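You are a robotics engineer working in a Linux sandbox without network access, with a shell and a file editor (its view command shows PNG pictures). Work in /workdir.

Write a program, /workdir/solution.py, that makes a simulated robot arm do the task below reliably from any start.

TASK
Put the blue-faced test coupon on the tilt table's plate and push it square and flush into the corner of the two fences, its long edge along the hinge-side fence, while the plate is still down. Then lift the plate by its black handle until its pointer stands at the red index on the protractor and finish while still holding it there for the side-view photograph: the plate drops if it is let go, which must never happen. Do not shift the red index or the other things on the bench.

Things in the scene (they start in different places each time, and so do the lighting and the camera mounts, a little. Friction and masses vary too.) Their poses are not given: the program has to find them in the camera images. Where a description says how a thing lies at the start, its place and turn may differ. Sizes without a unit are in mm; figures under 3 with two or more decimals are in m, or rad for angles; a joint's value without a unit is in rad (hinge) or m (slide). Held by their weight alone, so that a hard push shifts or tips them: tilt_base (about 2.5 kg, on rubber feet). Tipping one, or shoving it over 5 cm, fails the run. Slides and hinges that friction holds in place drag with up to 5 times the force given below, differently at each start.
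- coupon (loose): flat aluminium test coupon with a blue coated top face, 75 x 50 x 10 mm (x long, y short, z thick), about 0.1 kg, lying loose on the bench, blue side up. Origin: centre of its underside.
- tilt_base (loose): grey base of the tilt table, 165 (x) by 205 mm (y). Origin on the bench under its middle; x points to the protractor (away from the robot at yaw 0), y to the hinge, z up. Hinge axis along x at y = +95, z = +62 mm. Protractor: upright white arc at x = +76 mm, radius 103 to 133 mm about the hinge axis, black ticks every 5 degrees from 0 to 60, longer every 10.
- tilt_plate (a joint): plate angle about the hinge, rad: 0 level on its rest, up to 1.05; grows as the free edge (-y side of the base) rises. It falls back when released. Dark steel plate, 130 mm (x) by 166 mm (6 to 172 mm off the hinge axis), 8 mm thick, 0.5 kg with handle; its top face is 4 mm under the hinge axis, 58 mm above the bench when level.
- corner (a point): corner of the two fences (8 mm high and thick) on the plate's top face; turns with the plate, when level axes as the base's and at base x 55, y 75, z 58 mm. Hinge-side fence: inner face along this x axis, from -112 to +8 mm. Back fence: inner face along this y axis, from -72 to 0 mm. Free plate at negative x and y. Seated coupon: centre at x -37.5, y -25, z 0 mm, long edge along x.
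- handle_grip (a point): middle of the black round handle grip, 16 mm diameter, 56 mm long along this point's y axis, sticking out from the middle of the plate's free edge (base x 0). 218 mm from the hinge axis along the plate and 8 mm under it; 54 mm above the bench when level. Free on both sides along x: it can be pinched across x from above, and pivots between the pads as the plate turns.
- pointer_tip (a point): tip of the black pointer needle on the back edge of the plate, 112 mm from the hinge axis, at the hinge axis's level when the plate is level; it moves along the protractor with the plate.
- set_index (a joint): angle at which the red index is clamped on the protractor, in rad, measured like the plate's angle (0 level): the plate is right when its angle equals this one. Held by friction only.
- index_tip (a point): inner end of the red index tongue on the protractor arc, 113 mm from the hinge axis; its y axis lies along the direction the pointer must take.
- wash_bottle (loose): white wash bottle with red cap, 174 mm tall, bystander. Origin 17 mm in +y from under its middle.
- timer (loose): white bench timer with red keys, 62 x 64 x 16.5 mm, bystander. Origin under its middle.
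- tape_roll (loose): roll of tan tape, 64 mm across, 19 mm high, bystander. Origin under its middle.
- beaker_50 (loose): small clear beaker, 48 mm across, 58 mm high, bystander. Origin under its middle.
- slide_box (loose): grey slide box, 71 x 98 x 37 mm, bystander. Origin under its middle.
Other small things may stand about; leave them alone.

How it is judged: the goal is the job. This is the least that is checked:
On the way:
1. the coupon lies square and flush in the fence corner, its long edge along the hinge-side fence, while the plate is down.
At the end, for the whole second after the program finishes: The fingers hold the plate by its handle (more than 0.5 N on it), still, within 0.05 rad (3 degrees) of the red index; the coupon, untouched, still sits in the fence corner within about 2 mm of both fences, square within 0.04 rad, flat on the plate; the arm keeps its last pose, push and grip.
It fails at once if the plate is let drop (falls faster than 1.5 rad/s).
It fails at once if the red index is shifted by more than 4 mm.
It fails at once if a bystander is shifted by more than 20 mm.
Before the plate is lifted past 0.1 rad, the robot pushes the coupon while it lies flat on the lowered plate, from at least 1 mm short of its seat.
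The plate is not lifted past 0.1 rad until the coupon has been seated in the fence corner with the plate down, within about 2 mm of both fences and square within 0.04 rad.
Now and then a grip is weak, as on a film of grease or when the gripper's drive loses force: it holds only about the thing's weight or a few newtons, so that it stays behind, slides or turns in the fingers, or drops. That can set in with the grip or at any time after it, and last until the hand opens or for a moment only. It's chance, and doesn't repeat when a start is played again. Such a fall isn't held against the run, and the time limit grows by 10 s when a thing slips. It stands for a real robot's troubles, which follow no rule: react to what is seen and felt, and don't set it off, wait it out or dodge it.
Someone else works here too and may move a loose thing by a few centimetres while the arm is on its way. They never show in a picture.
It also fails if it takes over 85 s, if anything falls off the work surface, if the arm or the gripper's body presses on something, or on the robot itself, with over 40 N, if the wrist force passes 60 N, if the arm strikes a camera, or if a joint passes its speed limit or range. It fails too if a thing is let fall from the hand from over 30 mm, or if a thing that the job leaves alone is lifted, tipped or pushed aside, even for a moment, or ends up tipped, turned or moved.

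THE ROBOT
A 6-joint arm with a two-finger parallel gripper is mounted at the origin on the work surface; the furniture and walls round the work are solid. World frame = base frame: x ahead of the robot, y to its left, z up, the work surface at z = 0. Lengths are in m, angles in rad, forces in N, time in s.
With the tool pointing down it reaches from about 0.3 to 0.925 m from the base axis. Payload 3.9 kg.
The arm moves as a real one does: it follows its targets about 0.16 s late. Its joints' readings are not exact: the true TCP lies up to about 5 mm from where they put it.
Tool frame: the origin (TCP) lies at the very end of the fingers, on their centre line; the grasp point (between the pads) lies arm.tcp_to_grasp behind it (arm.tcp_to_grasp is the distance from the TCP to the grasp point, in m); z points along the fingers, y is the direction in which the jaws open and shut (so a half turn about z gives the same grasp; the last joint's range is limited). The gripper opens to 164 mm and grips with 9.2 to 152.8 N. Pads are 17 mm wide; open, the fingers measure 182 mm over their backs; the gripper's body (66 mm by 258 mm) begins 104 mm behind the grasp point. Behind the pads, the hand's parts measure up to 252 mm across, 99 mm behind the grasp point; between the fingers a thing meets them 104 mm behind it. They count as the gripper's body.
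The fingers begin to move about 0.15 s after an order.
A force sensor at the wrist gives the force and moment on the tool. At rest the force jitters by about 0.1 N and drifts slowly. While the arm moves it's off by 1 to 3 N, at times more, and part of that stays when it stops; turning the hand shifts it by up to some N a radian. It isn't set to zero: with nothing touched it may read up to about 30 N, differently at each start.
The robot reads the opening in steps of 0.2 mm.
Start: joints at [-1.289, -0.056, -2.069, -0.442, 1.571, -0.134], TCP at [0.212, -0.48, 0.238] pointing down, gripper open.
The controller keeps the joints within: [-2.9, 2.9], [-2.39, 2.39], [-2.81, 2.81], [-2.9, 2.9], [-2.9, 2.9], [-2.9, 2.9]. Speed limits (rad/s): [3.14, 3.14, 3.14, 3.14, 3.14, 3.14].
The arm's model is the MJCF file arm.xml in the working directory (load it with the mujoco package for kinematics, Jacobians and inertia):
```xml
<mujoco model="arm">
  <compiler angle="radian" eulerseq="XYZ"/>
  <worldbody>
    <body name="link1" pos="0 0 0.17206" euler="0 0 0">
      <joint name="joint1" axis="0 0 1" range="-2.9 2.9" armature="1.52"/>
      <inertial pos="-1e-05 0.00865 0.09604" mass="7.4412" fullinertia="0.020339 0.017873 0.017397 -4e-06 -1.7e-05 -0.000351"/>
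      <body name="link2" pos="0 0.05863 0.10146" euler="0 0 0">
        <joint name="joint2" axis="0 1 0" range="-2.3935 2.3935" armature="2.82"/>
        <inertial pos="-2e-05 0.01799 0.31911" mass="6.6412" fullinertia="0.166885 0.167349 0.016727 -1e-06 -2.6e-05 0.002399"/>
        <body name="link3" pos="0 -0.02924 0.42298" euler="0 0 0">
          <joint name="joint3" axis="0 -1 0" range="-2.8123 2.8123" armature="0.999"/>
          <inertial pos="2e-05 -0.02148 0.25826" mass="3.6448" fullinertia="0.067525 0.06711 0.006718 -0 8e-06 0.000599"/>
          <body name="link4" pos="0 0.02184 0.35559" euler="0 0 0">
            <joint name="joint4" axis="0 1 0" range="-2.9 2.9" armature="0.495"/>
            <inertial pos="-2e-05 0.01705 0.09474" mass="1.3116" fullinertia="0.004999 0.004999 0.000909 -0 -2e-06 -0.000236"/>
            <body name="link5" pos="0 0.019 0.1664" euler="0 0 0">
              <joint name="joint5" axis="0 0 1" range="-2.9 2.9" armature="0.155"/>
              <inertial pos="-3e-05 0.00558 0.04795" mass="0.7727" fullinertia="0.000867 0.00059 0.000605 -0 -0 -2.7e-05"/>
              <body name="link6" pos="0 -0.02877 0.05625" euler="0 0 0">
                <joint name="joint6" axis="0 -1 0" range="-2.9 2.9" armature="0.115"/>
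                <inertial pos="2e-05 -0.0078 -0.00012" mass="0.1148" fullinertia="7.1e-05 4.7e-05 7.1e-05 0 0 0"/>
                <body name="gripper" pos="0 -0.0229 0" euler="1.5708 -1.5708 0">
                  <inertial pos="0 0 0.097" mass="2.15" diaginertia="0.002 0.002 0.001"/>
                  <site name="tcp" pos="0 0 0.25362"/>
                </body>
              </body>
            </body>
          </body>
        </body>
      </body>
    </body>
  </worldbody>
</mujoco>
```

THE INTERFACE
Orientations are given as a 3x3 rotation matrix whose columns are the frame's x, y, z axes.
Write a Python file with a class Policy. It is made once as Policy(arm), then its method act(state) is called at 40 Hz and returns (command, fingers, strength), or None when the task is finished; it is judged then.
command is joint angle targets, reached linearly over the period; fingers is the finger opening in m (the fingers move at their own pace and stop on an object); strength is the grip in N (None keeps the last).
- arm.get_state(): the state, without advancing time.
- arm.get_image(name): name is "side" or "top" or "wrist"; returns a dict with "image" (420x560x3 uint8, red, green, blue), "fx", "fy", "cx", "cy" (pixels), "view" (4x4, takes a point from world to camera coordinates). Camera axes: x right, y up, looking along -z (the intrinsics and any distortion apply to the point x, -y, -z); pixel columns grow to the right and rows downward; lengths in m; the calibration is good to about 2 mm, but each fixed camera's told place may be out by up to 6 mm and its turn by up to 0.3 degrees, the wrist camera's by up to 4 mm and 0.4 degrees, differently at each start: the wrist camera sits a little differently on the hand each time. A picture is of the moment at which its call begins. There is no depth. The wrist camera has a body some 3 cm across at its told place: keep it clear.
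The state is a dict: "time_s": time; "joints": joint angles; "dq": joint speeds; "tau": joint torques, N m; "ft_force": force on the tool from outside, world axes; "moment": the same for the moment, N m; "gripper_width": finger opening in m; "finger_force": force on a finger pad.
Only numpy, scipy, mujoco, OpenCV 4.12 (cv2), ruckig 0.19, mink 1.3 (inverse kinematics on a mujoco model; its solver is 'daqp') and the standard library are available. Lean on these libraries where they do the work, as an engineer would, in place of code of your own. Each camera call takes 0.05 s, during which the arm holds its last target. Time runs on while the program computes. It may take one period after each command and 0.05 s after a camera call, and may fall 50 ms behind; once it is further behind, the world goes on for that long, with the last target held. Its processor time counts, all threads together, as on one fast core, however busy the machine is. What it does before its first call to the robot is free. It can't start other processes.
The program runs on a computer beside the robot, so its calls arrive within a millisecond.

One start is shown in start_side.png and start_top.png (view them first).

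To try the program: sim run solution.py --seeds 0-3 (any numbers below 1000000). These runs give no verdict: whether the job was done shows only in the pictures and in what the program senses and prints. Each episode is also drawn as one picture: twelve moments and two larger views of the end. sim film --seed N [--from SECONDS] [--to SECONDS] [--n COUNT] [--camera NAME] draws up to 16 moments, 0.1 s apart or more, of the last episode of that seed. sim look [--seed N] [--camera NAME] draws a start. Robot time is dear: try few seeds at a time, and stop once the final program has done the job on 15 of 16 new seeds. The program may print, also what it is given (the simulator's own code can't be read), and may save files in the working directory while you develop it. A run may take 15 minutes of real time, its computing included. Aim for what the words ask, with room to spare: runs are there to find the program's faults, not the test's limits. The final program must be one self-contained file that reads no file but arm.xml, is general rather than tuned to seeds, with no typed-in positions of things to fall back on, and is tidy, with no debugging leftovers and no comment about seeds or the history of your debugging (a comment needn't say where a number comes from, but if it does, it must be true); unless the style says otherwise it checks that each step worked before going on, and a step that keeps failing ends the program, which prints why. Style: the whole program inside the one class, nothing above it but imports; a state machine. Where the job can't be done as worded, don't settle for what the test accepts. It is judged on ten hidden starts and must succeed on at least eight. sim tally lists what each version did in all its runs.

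View /workdir/start_side.png

View /workdir/start_top.png

```bash
cd /workdir; ls -la; cat arm.xml; sim --help; nproc; python -V
```

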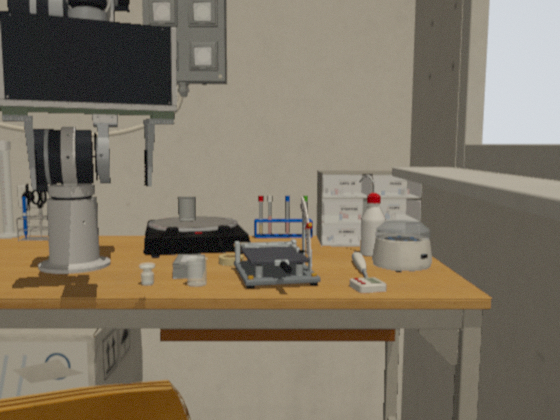

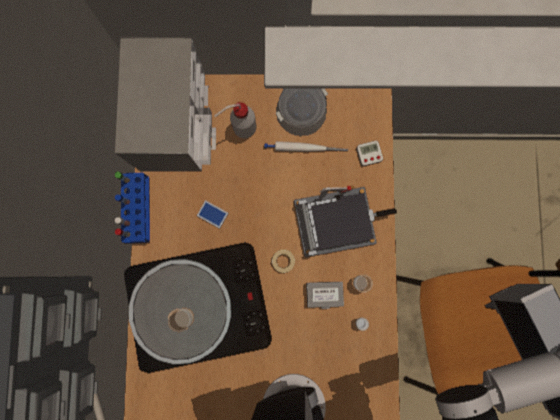

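```text
total 752
drwxr-xr-x  3 agent agent   4096 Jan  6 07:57 .
drwxr-xr-x 23 root  root    4096 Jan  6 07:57 ..
-rw-r--r--  1 agent agent   2095 Jan  1  1970 arm.xml
drwxr-xr-x  2 agent agent   4096 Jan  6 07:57 pics
-rw-r--r--  1 agent agent 358425 Jan  1  1970 start_side.png
-rw-r--r--  1 agent agent 391958 Jan  1  1970 start_top.png
<mujoco model="arm">
  <compiler angle="radian" eulerseq="XYZ"/>
  <worldbody>
    <body name="link1" pos="0 0 0.17206" euler="0 0 0">
      <joint name="joint1" axis="0 0 1" range="-2.9 2.9" armature="1.52"/>
      <inertial pos="-1e-05 0.00865 0.09604" mass="7.4412" fullinertia="0.020339 0.017873 0.017397 -4e-06 -1.7e-05 -0.000351"/>
      <body name="link2" pos="0 0.05863 0.10146" euler="0 0 0">
        <joint name="joint2" axis="0 1 0" range="-2.3935 2.3935" armature="2.82"/>
        <inertial pos="-2e-05 0.01799 0.31911" mass="6.6412" fullinertia="0.166885 0.167349 0.016727 -1e-06 -2.6e-05 0.002399"/>
        <body name="link3" pos="0 -0.02924 0.42298" euler="0 0 0">
          <joint name="joint3" axis="0 -1 0" range="-2.8123 2.8123" armature="0.999"/>
          <inertial pos="2e-05 -0.02148 0.25826" mass="3.6448" fullinertia="0.067525 0.06711 0.006718 -0 8e-06 0.000599"/>
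          <body name="link4" pos="0 0.02184 0.35559" euler="0 0 0">
            <joint name="joint4" axis="0 1 0" range="-2.9 2.9" armature="0.495"/>
            <inertial pos="-2e-05 0.01705 0.09474" mass="1.3116" fullinertia="0.004999 0.004999 0.000909 -0 -2e-06 -0.000236"/>
            <body name="link5" pos="0 0.019 0.1664" euler="0 0 0">
              <joint name="joint5" axis="0 0 1" range="-2.9 2.9" armature="0.155"/>
              <inertial pos="-3e-05 0.00558 0.04795" mass="0.7727" fullinertia="0.000867 0.00059 0.000605 -0 -0 -2.7e-05"/>
              <body name="link6" pos="0 -0.02877 0.05625" euler="0 0 0">
                <joint name="joint6" axis="0 -1 0" range="-2.9 2.9" armature="0.115"/>
                <inertial pos="2e-05 -0.0078 -0.00012" mass="0.1148" fullinertia="7.1e-05 4.7e-05 7.1e-05 0 0 0"/>
                <body name="gripper" pos="0 -0.0229 0" euler="1.5708 -1.5708 0">
                  <inertial pos="0 0 0.097" mass="2.15" diaginertia="0.002 0.002 0.001"/>
                  <site name="tcp" pos="0 0 0.25362"/>
                </body>
              </body>
            </body>
          </body>
        </body>
      </body>
    </body>
  </worldbody>
</mujoco>usage: sim [-h] {run,look,film,tally} ...

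positional arguments:
  {run,look,film,tally}

options:
  -h, --help            show this help message and exit
4
Python 3.13.15
```

```bash
cd /workdir; for c in run look film tally; do sim $c --help; done; for s in 0 1 2 3 4 5; do sim look --seed $s --camera top; done; sim look --seed 0 --camera wrist; ls pics; python -c "import matplotlib" 
```

```text
usage: sim run [-h] [--seeds SEEDS] [--film] program

positional arguments:
  program

options:
  -h, --help     show this help message and exit
  --seeds SEEDS
  --film
usage: sim look [-h] [--seed SEED] [--camera CAMERA]

options:
  -h, --help       show this help message and exit
  --seed SEED
  --camera CAMERA
usage: sim film [-h] [--seed SEED] [--from START] [--to STOP] [--n N]
                [--camera CAMERA]

options:
  -h, --help       show this help message and exit
  --seed SEED
  --from START
  --to STOP
  --n N
  --camera CAMERA
usage: sim tally [-h] [program]

positional arguments:
  program

options:
  -h, --help  show this help message and exit
picture: /workdir/pics/look_1.png
picture: /workdir/pics/look_2.png
picture: /workdir/pics/look_3.png
picture: /workdir/pics/look_4.png
picture: /workdir/pics/look_5.png
picture: /workdir/pics/look_6.png
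picture: /workdir/pics/look_7.png
look_1.png
look_2.png
look_3.png
look_4.png
look_5.png
look_6.png
look_7.png
Traceback (most recent call last):
  File "<string>", line 1, in <module>
    import matplotlib
ModuleNotFoundError: No module named 'matplotlib'
```

```bash
cd /workdir; python -c "
import cv2,numpy as np
im=[cv2.imread(f'pics/look_{i}.png') for i in range(1,8)]
print([i.shape for i in im])
cv2.imwrite('pics/m.png',np.vstack([np.hstack(im[:3]),np.hstack(im[3:6])]))"
```

View /workdir/pics/m.png

View /workdir/pics/look_7.png

```text
[(420, 560, 3), (420, 560, 3), (420, 560, 3), (420, 560, 3), (420, 560, 3), (420, 560, 3), (420, 560, 3)]
```

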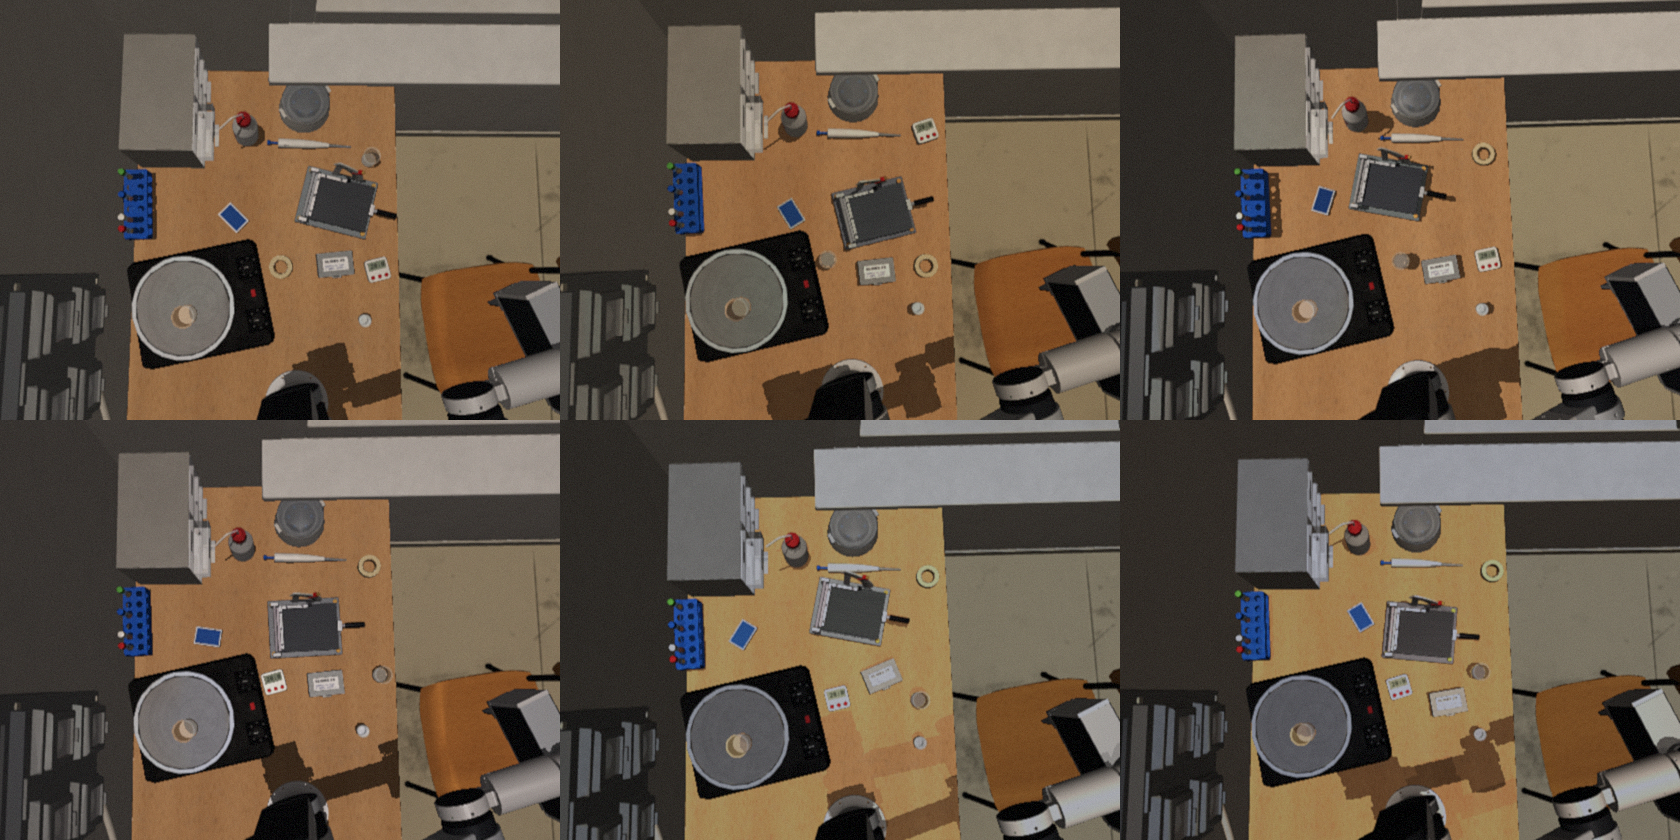

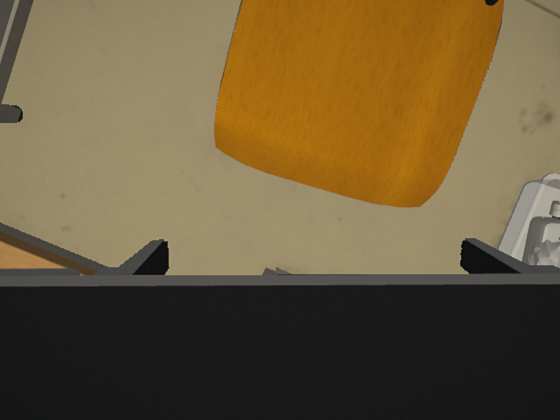

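```bash
cd /workdir; mkdir -p dev data; cat > dev/p0.py <<'E'
import numpy as np, mujoco, pickle, time
class Policy:
    def __init__(s,arm):
        s.arm=arm
        m=mujoco.MjModel.from_xml_path('arm.xml'); d=mujoco.MjData(m)
        st=arm.get_state(); print(st, arm.tcp_to_grasp, [a for a in dir(arm) if a[0]!='_'])
        d.qpos[:]=st['joints']; mujoco.mj_kinematics(m,d)
        T=np.eye(4); T[:3,:3]=d.site_xmat[0].reshape(3,3); T[:3,3]=d.site_xpos[0]
        np.set_printoptions(precision=4,suppress=True); print(T)
        o={}
        for n in ('top','side','wrist'):
            im=arm.get_image(n); o[n]=im
            print(n,{k:v for k,v in im.items() if k not in('image','view')}); print(np.linalg.inv(im['view']))
        print(np.linalg.inv(T)@np.linalg.inv(im['view']))
        pickle.dump(o,open('data/p0.pkl','wb'))
    def act(s,st): return None
E
sim run dev/p0.py --seeds 0
```

```text
seed 0: ran (1.45 s)
  peaks (forces smoothed over 0.04 s; joint_speed as a share of its limit): {'wrist_N': 0.04, 'joint_speed': 0.0}
  printed:
    {'time_s': 0.0, 'joints': array([-1.28921234, -0.05623914, -2.06893821, -0.44137128,  1.57080222,
           -0.13423187]), 'dq': array([ 0.00023205, -0.00096509, -0.00053906, -0.00052054, -0.00083134,
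           -0.00015053]), 'tau': array([ 3.57985561e-02, -3.13311686e+01,  3.32031160e+01, -7.81668895e+00,
           -2.56656226e-02,  1.74587450e-02]), 'ft_force': array([  3.27532937,   6.29652654, -10.54676731]), 'moment': array([ 0.19708031, -0.01466121,  0.0529816 ]), 'finger_force': 0.0, 'gripper_width': 0.16399} 0.0115 ['MotionError', 'get_image', 'get_state', 'tcp_to_grasp']
    [[ 0.4039 -0.9148 -0.0001  0.212 ]
     [-0.9148 -0.4039  0.0005 -0.4801]
     [-0.0005 -0.0001 -1.      0.2384]
     [ 0.      0.      0.      1.    ]]
    top {'fx': 497.451389219043, 'fy': 497.451389219043, 'cx': 276.4539340813057, 'cy': 206.18104650582103}
    [[ 0.0027  0.9926 -0.1216  0.3673]
     [-1.      0.0029  0.0016  0.0593]
     [ 0.0019  0.1216  0.9926  1.4112]
     [ 0.      0.      0.      1.    ]]
    side {'fx': 545.326749235108, 'fy': 545.326749235108, 'cx': 274.4156049642327, 'cy': 215.0838294690535}
    [[ 0.9992  0.0269 -0.0303  0.4672]
     [-0.0338  0.1397 -0.9896 -1.362 ]
     [-0.0224  0.9898  0.1405  0.309 ]
     [ 0.      0.      0.      1.    ]]
    wrist {'fx': 428.63660318642474, 'fy': 428.63660318642474, 'cx': 273.4445126158273, 'cy': 209.65111864840168}
    [[-0.915   0.3951  0.0819  0.259 ]
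     [-0.4035 -0.8963 -0.1837 -0.536 ]
     [ 0.0009 -0.2011  0.9796  0.4716]
     [ 0.      0.      0.      1.    ]]
    [[-0.0004  0.9797  0.2006  0.0699]
     [ 1.      0.0006 -0.0008 -0.0204]
     [-0.001   0.2006 -0.9797 -0.2332]
     [ 0.      0.      0.      1.    ]]
1 run
```

```bash
cd /workdir; cat > dev/u.py <<'E'
import numpy as np,cv2,pickle
def back(im,uv,z):
    T=np.linalg.inv(im['view']); uv=np.atleast_2d(uv)
    d=np.c_[(uv[:,0]-im['cx'])/im['fx'],-(uv[:,1]-im['cy'])/im['fy'],-np.ones(len(uv))]@T[:3,:3].T
    return T[:3,3]+d*((z-T[2,3])/d[:,2])[:,None]
def proj(im,P):
    c=np.atleast_2d(P)@im['view'][:3,:3].T+im['view'][:3,3]
    return np.c_[im['cx']+im['fx']*c[:,0]/-c[:,2],im['cy']+im['fy']*c[:,1]/c[:,2]]
E
cd dev; python -c "
from u import *
o=pickle.load(open('../data/p0.pkl','rb'))
print(back(o['top'],[[338,203],[386,214],[300,195]],.058),back(o['top'],[[233,217]],.01))
a=cv2.resize(o['top']['image'][140:260,280:420,::-1],None,fx=6,fy=6,interpolation=cv2.INTER_CUBIC)
b=cv2.resize(o['side']['image'][180:300,210:350,::-1],None,fx=6,fy=6,interpolation=cv2.INTER_CUBIC)
cv2.imwrite('../pics/m.png',np.hstack([a,b]))"
```

View /workdir/pics/m.png

```text
[[ 0.54244061 -0.1116722   0.058     ]
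 [ 0.51246973 -0.24267893  0.058     ]
 [ 0.56430799 -0.00748216  0.058     ]] [[0.50784377 0.17995777 0.01      ]]
```

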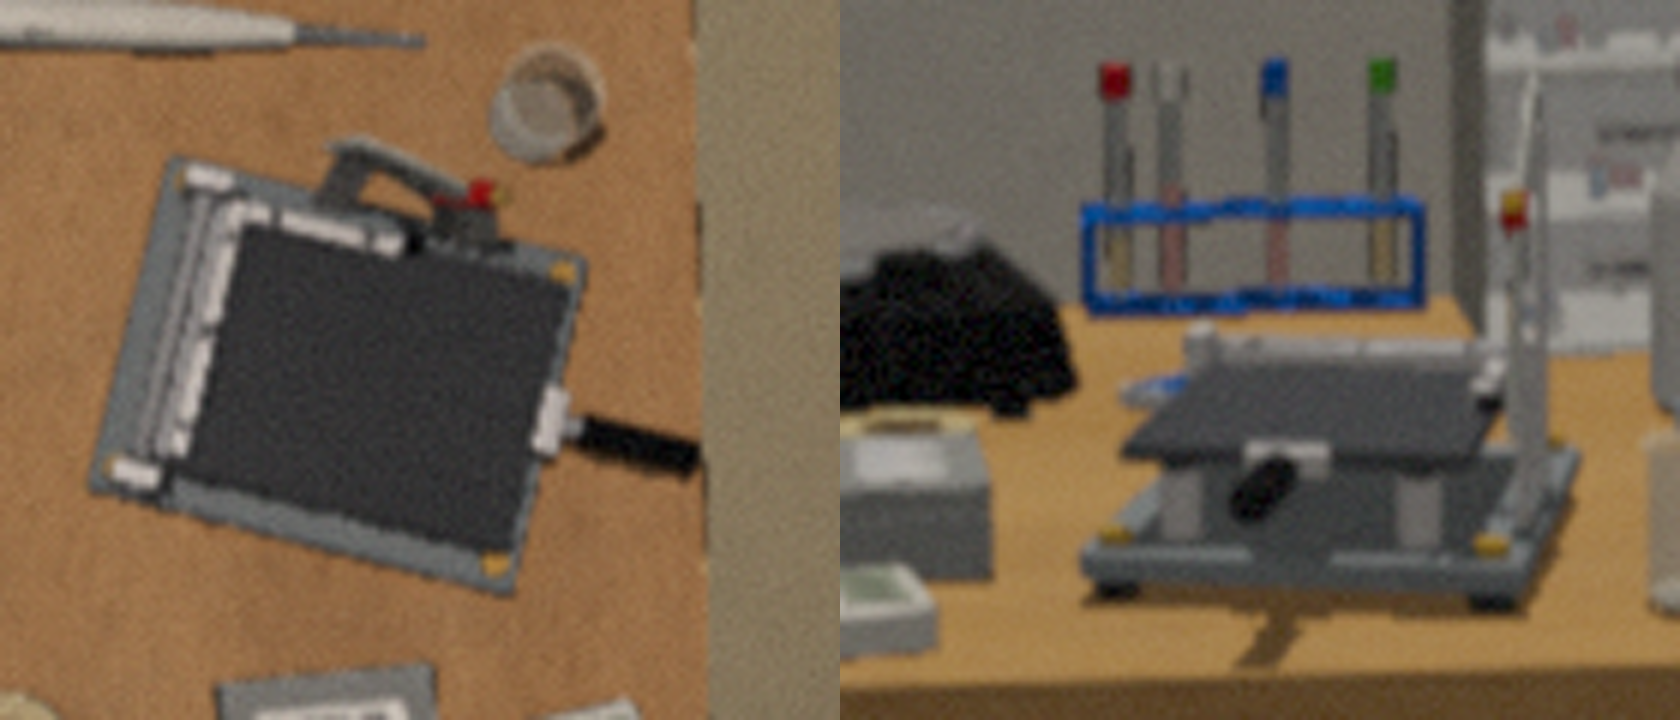

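```bash
cd /workdir; for s in 6 7 8 9 10 11 12 13 14 15 16 17; do sim look --seed $s --camera top >/dev/null; done; cat > dev/coarse.py <<'E'
from u import *
import time
def plan(im,z,lo,hi,res):
    xs=np.arange(lo[0],hi[0],res); ys=np.arange(lo[1],hi[1],res)
    X,Y=np.meshgrid(xs,ys); uv=proj(im,np.c_[X.ravel(),Y.ravel(),np.full(X.size,z)]).astype(np.float32)
    return cv2.remap(im['image'],uv[:,0].reshape(X.shape),uv[:,1].reshape(X.shape),cv2.INTER_LINEAR)
def table(im):
    res=.003; lo=np.array([.1,-.6]); hi=np.array([1.,.6])
    g=np.sqrt(plan(im,.058,lo,hi,res).max(2).astype(np.float32))
    n=55; X,Y=np.meshgrid(np.arange(-n,n+1)*res,np.arange(-n,n+1)*res); best=[]
    for yaw in np.arange(-1.0,1.01,.05):
        c,s=np.cos(yaw),np.sin(yaw); x=(c*X+s*Y)*1e3; y=(-s*X+c*Y)*1e3
        box=lambda a,b,c,d:(x>a)&(x<b)&(y>c)&(y<d)
        pairs=[(box(-57,63,75,83)|box(55,63,3,83),box(-57,52,63,72)|box(44,52,3,72)),
               (box(-20,20,-150,-100)&~box(-10,10,-200,0),box(-7,7,-150,-97)),
               (box(-95,-85,-80,80)|box(-60,60,-118,-108)&~box(-12,12,-200,0),box(-62,52,-74,72))]
        sc=[cv2.filter2D(g,-1,(b/b.sum()-d/d.sum()).astype(np.float32)) for b,d in pairs]
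        sc=np.prod(np.maximum(sc,0),0)**(1/3)
        _,v,_,p=cv2.minMaxLoc(sc); best.append((v,*(lo+res*np.array(p)),yaw))
    best=np.array(best); b=best[best[:,0].argmax()]
    far=best[np.hypot(*(best[:,1:3]-b[1:3]).T)>.05]
    return b,far[:,0].max() if len(far) else 0
if __name__=='__main__':
    o=pickle.load(open('../data/p0.pkl','rb'))['top']; out=[]
    for i in [1,2,3,4,5,6]+list(range(8,20)):
        o['image']=cv2.imread(f'../pics/look_{i}.png')[:,:,::-1].copy(); t=time.process_time()
        b,f=table(o); print(i,b.round(3),round(f,2),round(time.process_time()-t,2))
        c,s=np.cos(b[3]),np.sin(b[3]); P=np.array([[-65,-77],[0,-77],[0,-150],[0,-77],[55,-77],[55,75],[-65,75]])*1e-3@np.array([[c,s],[-s,c]])+b[1:3]
        v=o['image'][:,:,::-1].copy(); cv2.polylines(v,[proj(o,np.c_[P,np.full(7,.058)]).round().astype(np.int32)],True,(0,255,0)); out.append(v[60:340,130:420])
    cv2.imwrite('../pics/m.png',np.vstack([np.hstack(out[i:i+6]) for i in (0,6,12)]))
E
cd dev; python coarse.py
```

View /workdir/pics/m.png

```text
1 [ 5.535  0.544 -0.123 -0.25 ] 3.67 0.76
2 [ 4.944  0.52  -0.06   0.25 ] 3.63 0.74
3 [ 5.625  0.589  0.069 -0.2  ] 3.92 0.74
4 [ 5.488  0.532 -0.033  0.05 ] 3.57 0.74
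5 [ 5.222  0.577  0.009 -0.2  ] 3.93 0.74
6 [ 5.205  0.517 -0.021 -0.1  ] 3.62 0.74
8 [ 3.749  0.577 -0.078 -0.1  ] 3.05 0.73
9 [ 4.984  0.598  0.045 -0.15 ] 3.63 0.73
10 [ 5.5    0.565 -0.012  0.15 ] 3.92 0.73
11 [ 4.99   0.523 -0.138  0.15 ] 3.19 0.73
12 [ 4.94   0.565 -0.054 -0.15 ] 3.72 0.73
13 [ 4.264  0.541  0.108 -0.25 ] 3.23 0.73
14 [ 5.392e+00  5.350e-01 -3.000e-03 -2.000e-01] 3.81 0.73
15 [ 4.636  0.601  0.075 -0.1  ] 2.86 0.73
16 [ 5.647  0.565 -0.123  0.2  ] 4.12 0.74
17 [ 3.92   0.553 -0.066 -0.25 ] 2.72 0.74
18 [ 4.815  0.586  0.048 -0.05 ] 3.47 0.73
19 [ 4.133  0.532 -0.114 -0.05 ] 2.69 0.73
```

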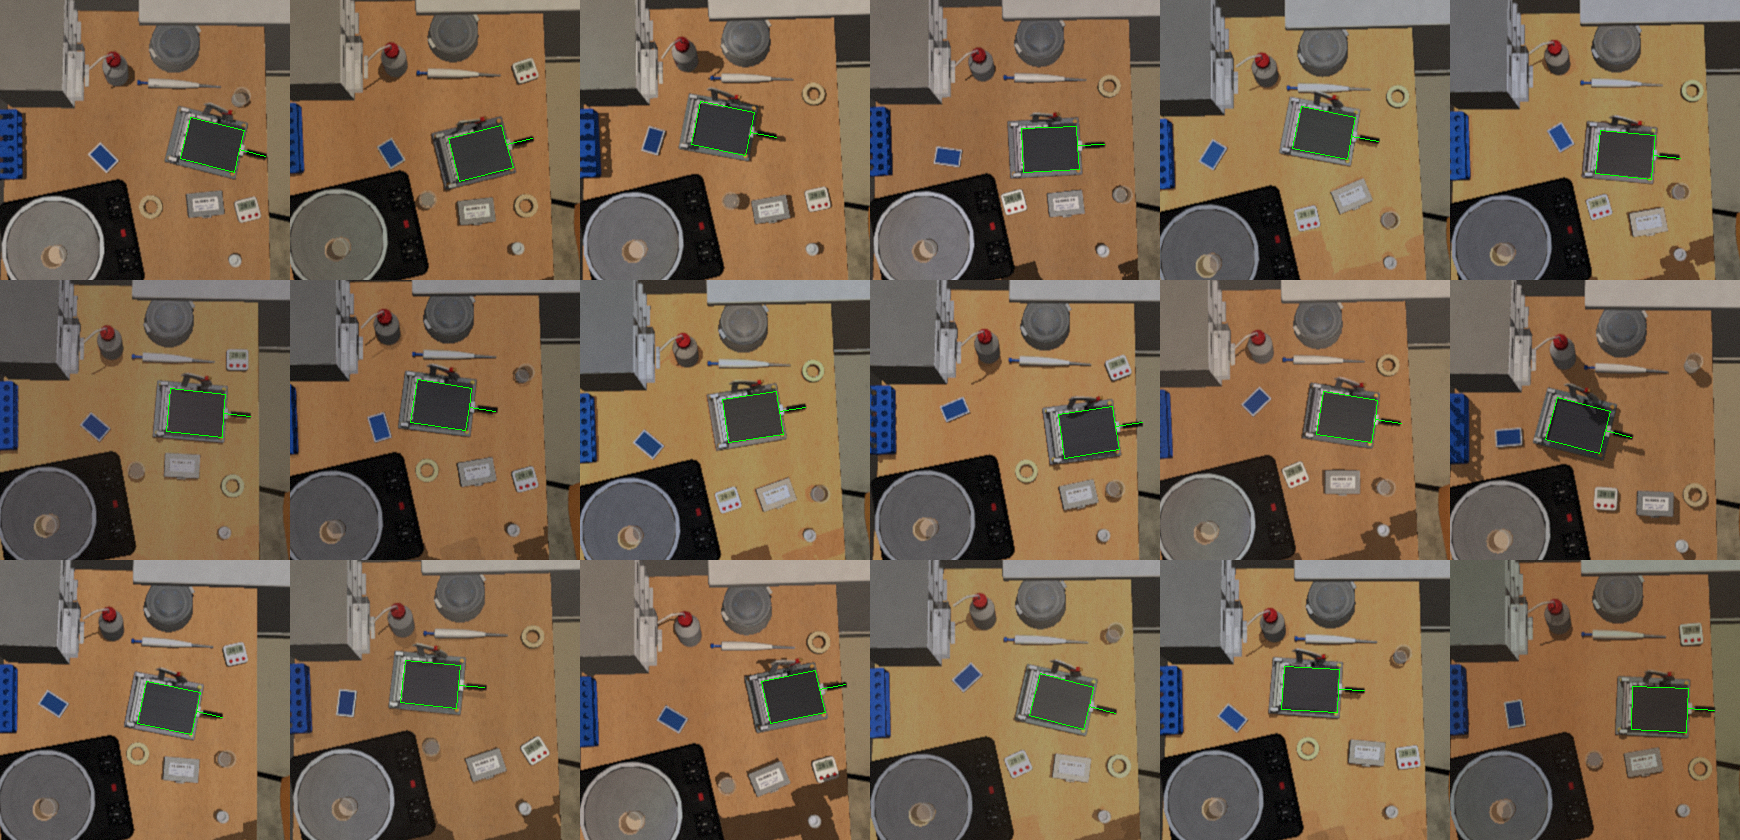

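```bash
cd /workdir; cat > dev/p1.py <<'E'
import numpy as np, mujoco, pickle, time, cv2, mink, ruckig
from scipy.spatial.transform import Rotation as Rot
class Policy:
    def __init__(s,arm):
        s.arm=arm
        s.m=mujoco.MjModel.from_xml_path('arm.xml'); s.d=mujoco.MjData(s.m)
        s.cfg=mink.Configuration(s.m); s.task=mink.FrameTask('tcp','site',1.,1.)
        s.st=arm.get_state(); s.q=s.st['joints'].copy(); s.cfg.update(s.q)
        s.pose=s.fk(s.q); s.w=.164; s.F=30; s.g=s.run(); s.log=[]; s.ims=[]
    def fk(s,q):
        s.d.qpos[:]=q; mujoco.mj_kinematics(s.m,s.d); R=s.d.site_xmat[0].reshape(3,3)
        return np.r_[s.d.site_xpos[0],np.arctan2(R[1,0],R[0,0])]
    def cmd(s,p):
        s.pose=np.array(p,float)
        R=Rot.from_euler('xz',[np.pi,p[3]]).as_matrix()
        s.task.set_target(mink.SE3.from_rotation_and_translation(mink.SO3.from_matrix(R),s.pose[:3]))
        for _ in range(2): s.cfg.integrate_inplace(mink.solve_ik(s.cfg,[s.task],1.,'daqp',1e-9),1.)
        s.q=s.cfg.q
    def move(s,p,v=.4):
        o=ruckig.Ruckig(4); i=ruckig.InputParameter(4); t=ruckig.Trajectory(4)
        i.current_position=s.pose.tolist(); i.target_position=list(p); i.max_velocity=[v]*3+[1.5]; i.max_acceleration=[1.2]*3+[4]; i.max_jerk=[8]*3+[25]
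        i.synchronization=ruckig.Synchronization.Phase
        o.calculate(i,t)
        for k in range(1,int(t.duration*40)+2):
            s.cmd(t.at_time(min(k/40,t.duration))[0]); yield
    def wait(s,t):
        for _ in range(int(t*40)): yield
    def snap(s):
        yield from s.wait(.6)
        im=s.arm.get_image('wrist'); im['pose']=s.fk(s.st['joints']); im['q']=s.st['joints']; s.ims.append(im); print(s.st['time_s'],(im['pose']-s.pose).round(4),s.st['ft_force'].round(1))
    def run(s):
        s.ims+=[s.arm.get_image('top')]
        b=np.array([.544,-.123]); y=-.25; c=np.array([.508,.18])
        R=np.array([[np.cos(y),-np.sin(y)],[np.sin(y),np.cos(y)]]); W=lambda a,b_,z,dy:[*(b+R@[a,b_]),z,y+dy]
        yield from s.move([*s.pose[:2],.3,s.pose[3]])
        for p in [W(-.04,0,.2,0),W(-.04,-.02,.13,0),W(-.02,-.04,.2,np.pi/2),W(-.06,-.02,.16,np.pi/2)]:
            yield from s.move(p); yield from s.snap()
        s.w=.03
        yield from s.move(W(-.02,-.02,.16,0))
        yield from s.move(W(-.02,0.02,.1,0));yield from s.snap()
        f0=s.st['ft_force'].copy()
        yield from s.move(W(-.02,0.02,.068,0)); yield from s.wait(.4)
        f0=s.st['ft_force'].copy()
        while (s.st['ft_force']-f0)[2]<4 and s.pose[2]>.048:
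            s.cmd(s.pose+[0,0,-.006/40,0]); yield
        yield from s.wait(.8)
        yield from s.snap()
        yield from s.move(W(-.02,0.02,.2,0)); s.w=.06
        yield from s.move(W(0,-.123,.2,np.pi/2))
        yield from s.move(W(0,-.123,.09,np.pi/2));yield from s.snap()
        yield from s.move(W(0,-.123,.22,np.pi/2));s.w=.09
        yield from s.move([*c,.22,.8]); yield from s.move([*c,.09,.8]);yield from s.snap()
        pickle.dump((s.ims,s.log),open('data/p1.pkl','wb'))
    def act(s,st):
        s.st=st
        try: next(s.g)
        except StopIteration: return None
        s.log.append(np.r_[st['time_s'],s.pose,s.fk(st['joints']),st['ft_force'],st['gripper_width']])
        return s.q,s.w,s.F
E
sim run dev/p1.py --seeds 0; cd dev; python -c "
from u import *
ims,log=pickle.load(open('../data/p1.pkl','rb')); a=[i['image'][:,:,::-1] for i in ims]
cv2.imwrite('../pics/m.png',np.vstack([np.hstack(a[i:i+3]) for i in (0,3,6)]))
np.set_printoptions(precision=4,suppress=True,linewidth=200)
L=np.array(log); k=L[:,3].argmin(); print(L[k-60:k+30:2][:,[0,3,7,9,10,11]]); print(L[::12][:,[0,9,10,11,12]])"
```

View /workdir/pics/m.png

```text
seed 0: ran (23.17 s)
  peaks (forces smoothed over 0.04 s; joint_speed as a share of its limit): {'wrist_N': 26.6, 'joint_speed': 0.55}
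  printed:
    2.725 [-0.0001 -0.      0.     -0.0002] [ -0.8   5.3 -11.1]
    4.05 [ 0.0001 -0.      0.0001  0.    ] [ -0.7   5.2 -10.8]
    6.3 [-0.0001 -0.     -0.0001 -0.    ] [ -1.2  -1.2 -10.7]
    7.5 [ 0.0001 -0.0001  0.0001 -0.    ] [ -1.   -1.5 -10.5]
    10.375 [ 0.0001  0.      0.0002 -0.0001] [ -0.6   5.1 -10.2]
    14.05 [ 0.0002 -0.0001  0.0008  0.0001] [-15.3   9.6  11.4]
    17.925 [ 0.0001 -0.0001  0.0002  0.    ] [ -1.3  -1.1 -10.7]
    21.825 [ 0.0001 -0.      0.0001  0.    ] [ -1.8   1.  -10.5]
seed 0 drawn, picture: /workdir/pics/film_2_0.png
1 run
[[ 11.125    0.068    0.0686  -0.7495   5.048  -10.7878]
 [ 11.175    0.068    0.0684  -1.0361   5.156  -10.9088]
 [ 11.225    0.068    0.0683  -0.5417   5.2273 -10.5126]
 [ 11.275    0.068    0.0682  -1.0257   5.2772 -10.6775]
 [ 11.325    0.068    0.0682  -0.9701   5.3099 -10.6224]
 [ 11.375    0.0677   0.0682  -0.8199   4.9196 -10.8396]
 [ 11.425    0.0674   0.0681  -0.6188   5.1159 -10.6091]
 [ 11.475    0.0671   0.068   -0.7044   5.224  -10.9338]
 [ 11.525    0.0668   0.0678  -0.8025   5.0748 -10.7037]
 [ 11.575    0.0665   0.0676  -0.7932   5.2036 -10.474 ]
 [ 11.625    0.0662   0.0673  -0.9632   5.1771 -10.2182]
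 [ 11.675    0.0659   0.067   -0.867    4.789  -10.4338]
 [ 11.725    0.0656   0.0667  -0.7507   5.1225 -10.2807]
 [ 11.775    0.0653   0.0664  -0.4878   5.1758 -10.3424]
 [ 11.825    0.065    0.0661  -0.6722   5.2135 -10.1989]
 [ 11.875    0.0647   0.0658  -0.8725   4.9827 -10.6934]
 [ 11.925    0.0644   0.0655  -0.7373   5.0329 -10.3846]
 [ 11.975    0.0641   0.0652  -0.3997   4.8611 -10.7344]
 [ 12.025    0.0638   0.0649  -0.6668   5.012  -10.8158]
 [ 12.075    0.0635   0.0646  -0.5415   5.5183 -10.617 ]
 [ 12.125    0.0632   0.0643  -0.3892   5.0446 -10.4716]
 [ 12.175    0.0629   0.064   -0.5013   5.0478 -10.6293]
 [ 12.225    0.0626   0.0637  -0.8538   5.5662 -10.4389]
 [ 12.275    0.0623   0.0634  -0.6542   5.2732 -10.6915]
 [ 12.325    0.062    0.0631  -0.7272   5.5203 -10.5832]
 [ 12.375    0.0617   0.0628  -0.7751   5.5603 -10.9198]
 [ 12.425    0.0614   0.0625  -0.6706   5.6785 -10.8109]
 [ 12.475    0.0611   0.0622  -0.9986   5.5643 -10.1271]
 [ 12.525    0.0608   0.0619  -0.7268   5.5878 -10.6273]
 [ 12.575    0.0605   0.0616  -0.5744   5.5016 -10.2968]
 [ 12.625    0.0602   0.0613  -0.6179   5.3549 -10.2327]
 [ 12.675    0.0602   0.0611  -6.1932   6.853   -1.8153]
 [ 12.725    0.0602   0.061  -10.778    8.3819   5.3103]
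 [ 12.775    0.0602   0.061  -13.2427   8.8794   8.4586]
 [ 12.825    0.0602   0.061  -14.0481   9.2849  10.0526]
 [ 12.875    0.0602   0.061  -14.7411   9.5837  10.8559]
 [ 12.925    0.0602   0.061  -14.9211   9.471   11.0443]
 [ 12.975    0.0602   0.061  -14.9765   9.6007  11.1289]
 [ 13.025    0.0602   0.061  -15.0408   9.2885  11.2271]
 [ 13.075    0.0602   0.061  -14.9698   9.4681  11.0185]
 [ 13.125    0.0602   0.061  -15.0511   9.4311  11.3802]
 [ 13.175    0.0602   0.061  -15.0895   9.5004  11.2567]
 [ 13.225    0.0602   0.061  -15.2798   9.2603  11.4535]
 [ 13.275    0.0602   0.0609 -15.0292   9.4917  11.1784]
 [ 13.325    0.0602   0.0609 -15.1841   9.3791  11.2444]]
[[  0.       3.2753   6.2965 -10.5468   0.164 ]
 [  0.35     3.2872   7.8504 -11.8263   0.164 ]
 [  0.65     2.9815   7.193   -8.7052   0.164 ]
 [  0.95     1.4032   3.5418  -9.7133   0.164 ]
 [  1.25     0.8446   5.2874 -10.1497   0.164 ]
 [  1.55     0.7529   7.5019  -9.9378   0.164 ]
 [  1.85     2.1404   6.9889 -12.1926   0.164 ]
 [  2.15     0.0258   7.5115 -11.6753   0.164 ]
 [  2.45    -0.8897   5.5301 -10.7743   0.164 ]
 [  2.8     -0.5304   5.217  -10.7171   0.164 ]
 [  3.1      0.1176   6.8306  -8.3394   0.164 ]
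 [  3.4     -1.2463   4.2752 -11.8748   0.164 ]
 [  3.7     -0.773    5.2902 -10.6409   0.164 ]
 [  4.      -1.015    5.5231 -10.7612   0.164 ]
 [  4.35    -0.2763   4.8361 -10.4183   0.164 ]
 [  4.65    -0.709    4.6719 -11.3358   0.164 ]
 [  4.95    -1.635    3.042  -10.5657   0.164 ]
 [  5.25    -2.1327  -1.3007 -10.039    0.164 ]
 [  5.55    -1.3773  -0.7145  -9.0399   0.164 ]
 [  5.85    -1.012   -1.3283 -10.7271   0.164 ]
 [  6.15    -0.9056  -1.2466 -10.7784   0.164 ]
 [  6.5     -0.4589  -1.2107 -10.3616   0.164 ]
 [  6.8     -1.7968  -1.4153 -11.2259   0.164 ]
 [  7.1     -1.1426  -0.867  -10.4979   0.164 ]
 [  7.4     -1.0006  -1.3111 -10.4004   0.164 ]
 [  7.75    -1.2781  -1.1284 -10.5981   0.1607]
 [  8.05    -2.0251   0.079  -11.3013   0.1183]
 [  8.35    -3.3537  -0.1798  -9.5632   0.0736]
 [  8.65    -2.2078   0.9882 -11.7502   0.0322]
 [  8.95    -2.6716   4.0137 -11.0221   0.0301]
 [  9.25    -0.873    5.2139 -10.2215   0.0301]
 [  9.55    -0.2797   4.6623 -10.2715   0.0301]
 [  9.85    -0.4877   5.9931 -11.0782   0.0301]
 [ 10.15    -0.6473   5.2989 -10.5771   0.0301]
 [ 10.5     -0.5792   5.29   -10.1494   0.0301]
 [ 10.8     -1.5525   4.1541 -10.0194   0.0301]
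 [ 11.1     -0.6269   4.7983 -10.8826   0.0301]
 [ 11.4     -0.905    5.1204 -10.2964   0.0301]
 [ 11.7     -0.8124   5.0714 -10.7213   0.0301]
 [ 12.      -0.5193   5.1828 -10.5803   0.0301]
 [ 12.3     -0.8661   5.508  -10.7364   0.0301]
 [ 12.6     -0.1932   5.4542 -10.3136   0.0301]
 [ 12.9    -14.6624   9.634   11.1266   0.0301]
 [ 13.2    -14.9988   9.6033  11.5208   0.0301]
 [ 13.5    -14.9818   9.4507  11.345    0.0301]
 [ 13.8    -15.3011   9.4333  11.4084   0.0301]
 [ 14.15   -15.2017   9.6968  11.4568   0.0301]
 [ 14.45    -0.9046   5.5793 -13.6081   0.0301]
 [ 14.75    -0.7556   4.7448  -9.1029   0.0301]
 [ 15.05    -0.9637   4.9394  -9.2243   0.0301]
 [ 15.35    -0.4455   5.2418 -11.3659   0.0577]
 [ 15.65    -0.4732   2.1843 -11.0635   0.06  ]
 [ 15.95    -1.9258   2.5455 -10.8977   0.06  ]
 [ 16.25    -1.1453  -1.6954 -10.7588   0.06  ]
 [ 16.55    -1.6088  -1.3012 -10.6858   0.06  ]
 [ 16.85    -0.6346  -1.5428  -7.5927   0.06  ]
 [ 17.15    -1.4756  -0.3294 -10.2968   0.06  ]
 [ 17.45    -1.3313  -1.3039 -11.3232   0.06  ]
 [ 17.75    -1.2646  -1.3595 -10.7678   0.06  ]
 [ 18.1     -1.0755  -1.4447 -10.7373   0.06  ]
 [ 18.4     -0.992   -0.5787 -12.2336   0.06  ]
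 [ 18.7     -0.2794  -1.602   -8.7001   0.06  ]
 [ 19.      -1.3359  -2.9555 -10.5548   0.0611]
 [ 19.3     -2.8432  -3.4007 -10.3395   0.0896]
 [ 19.6     -0.5168  -0.0496 -11.8417   0.0901]
 [ 19.9     -4.8785  -1.1529 -10.2105   0.0901]
 [ 20.2     -2.38     2.0478  -9.7282   0.0901]
 [ 20.5     -2.1741   1.2805 -10.4756   0.0901]
 [ 20.8     -2.537    0.0914  -8.1439   0.0901]
 [ 21.1     -1.1211   1.0381 -12.3125   0.0901]
 [ 21.4     -2.0542   1.3927 -10.5817   0.0901]
 [ 21.7     -2.293    0.9182 -10.6572   0.0901]]
```

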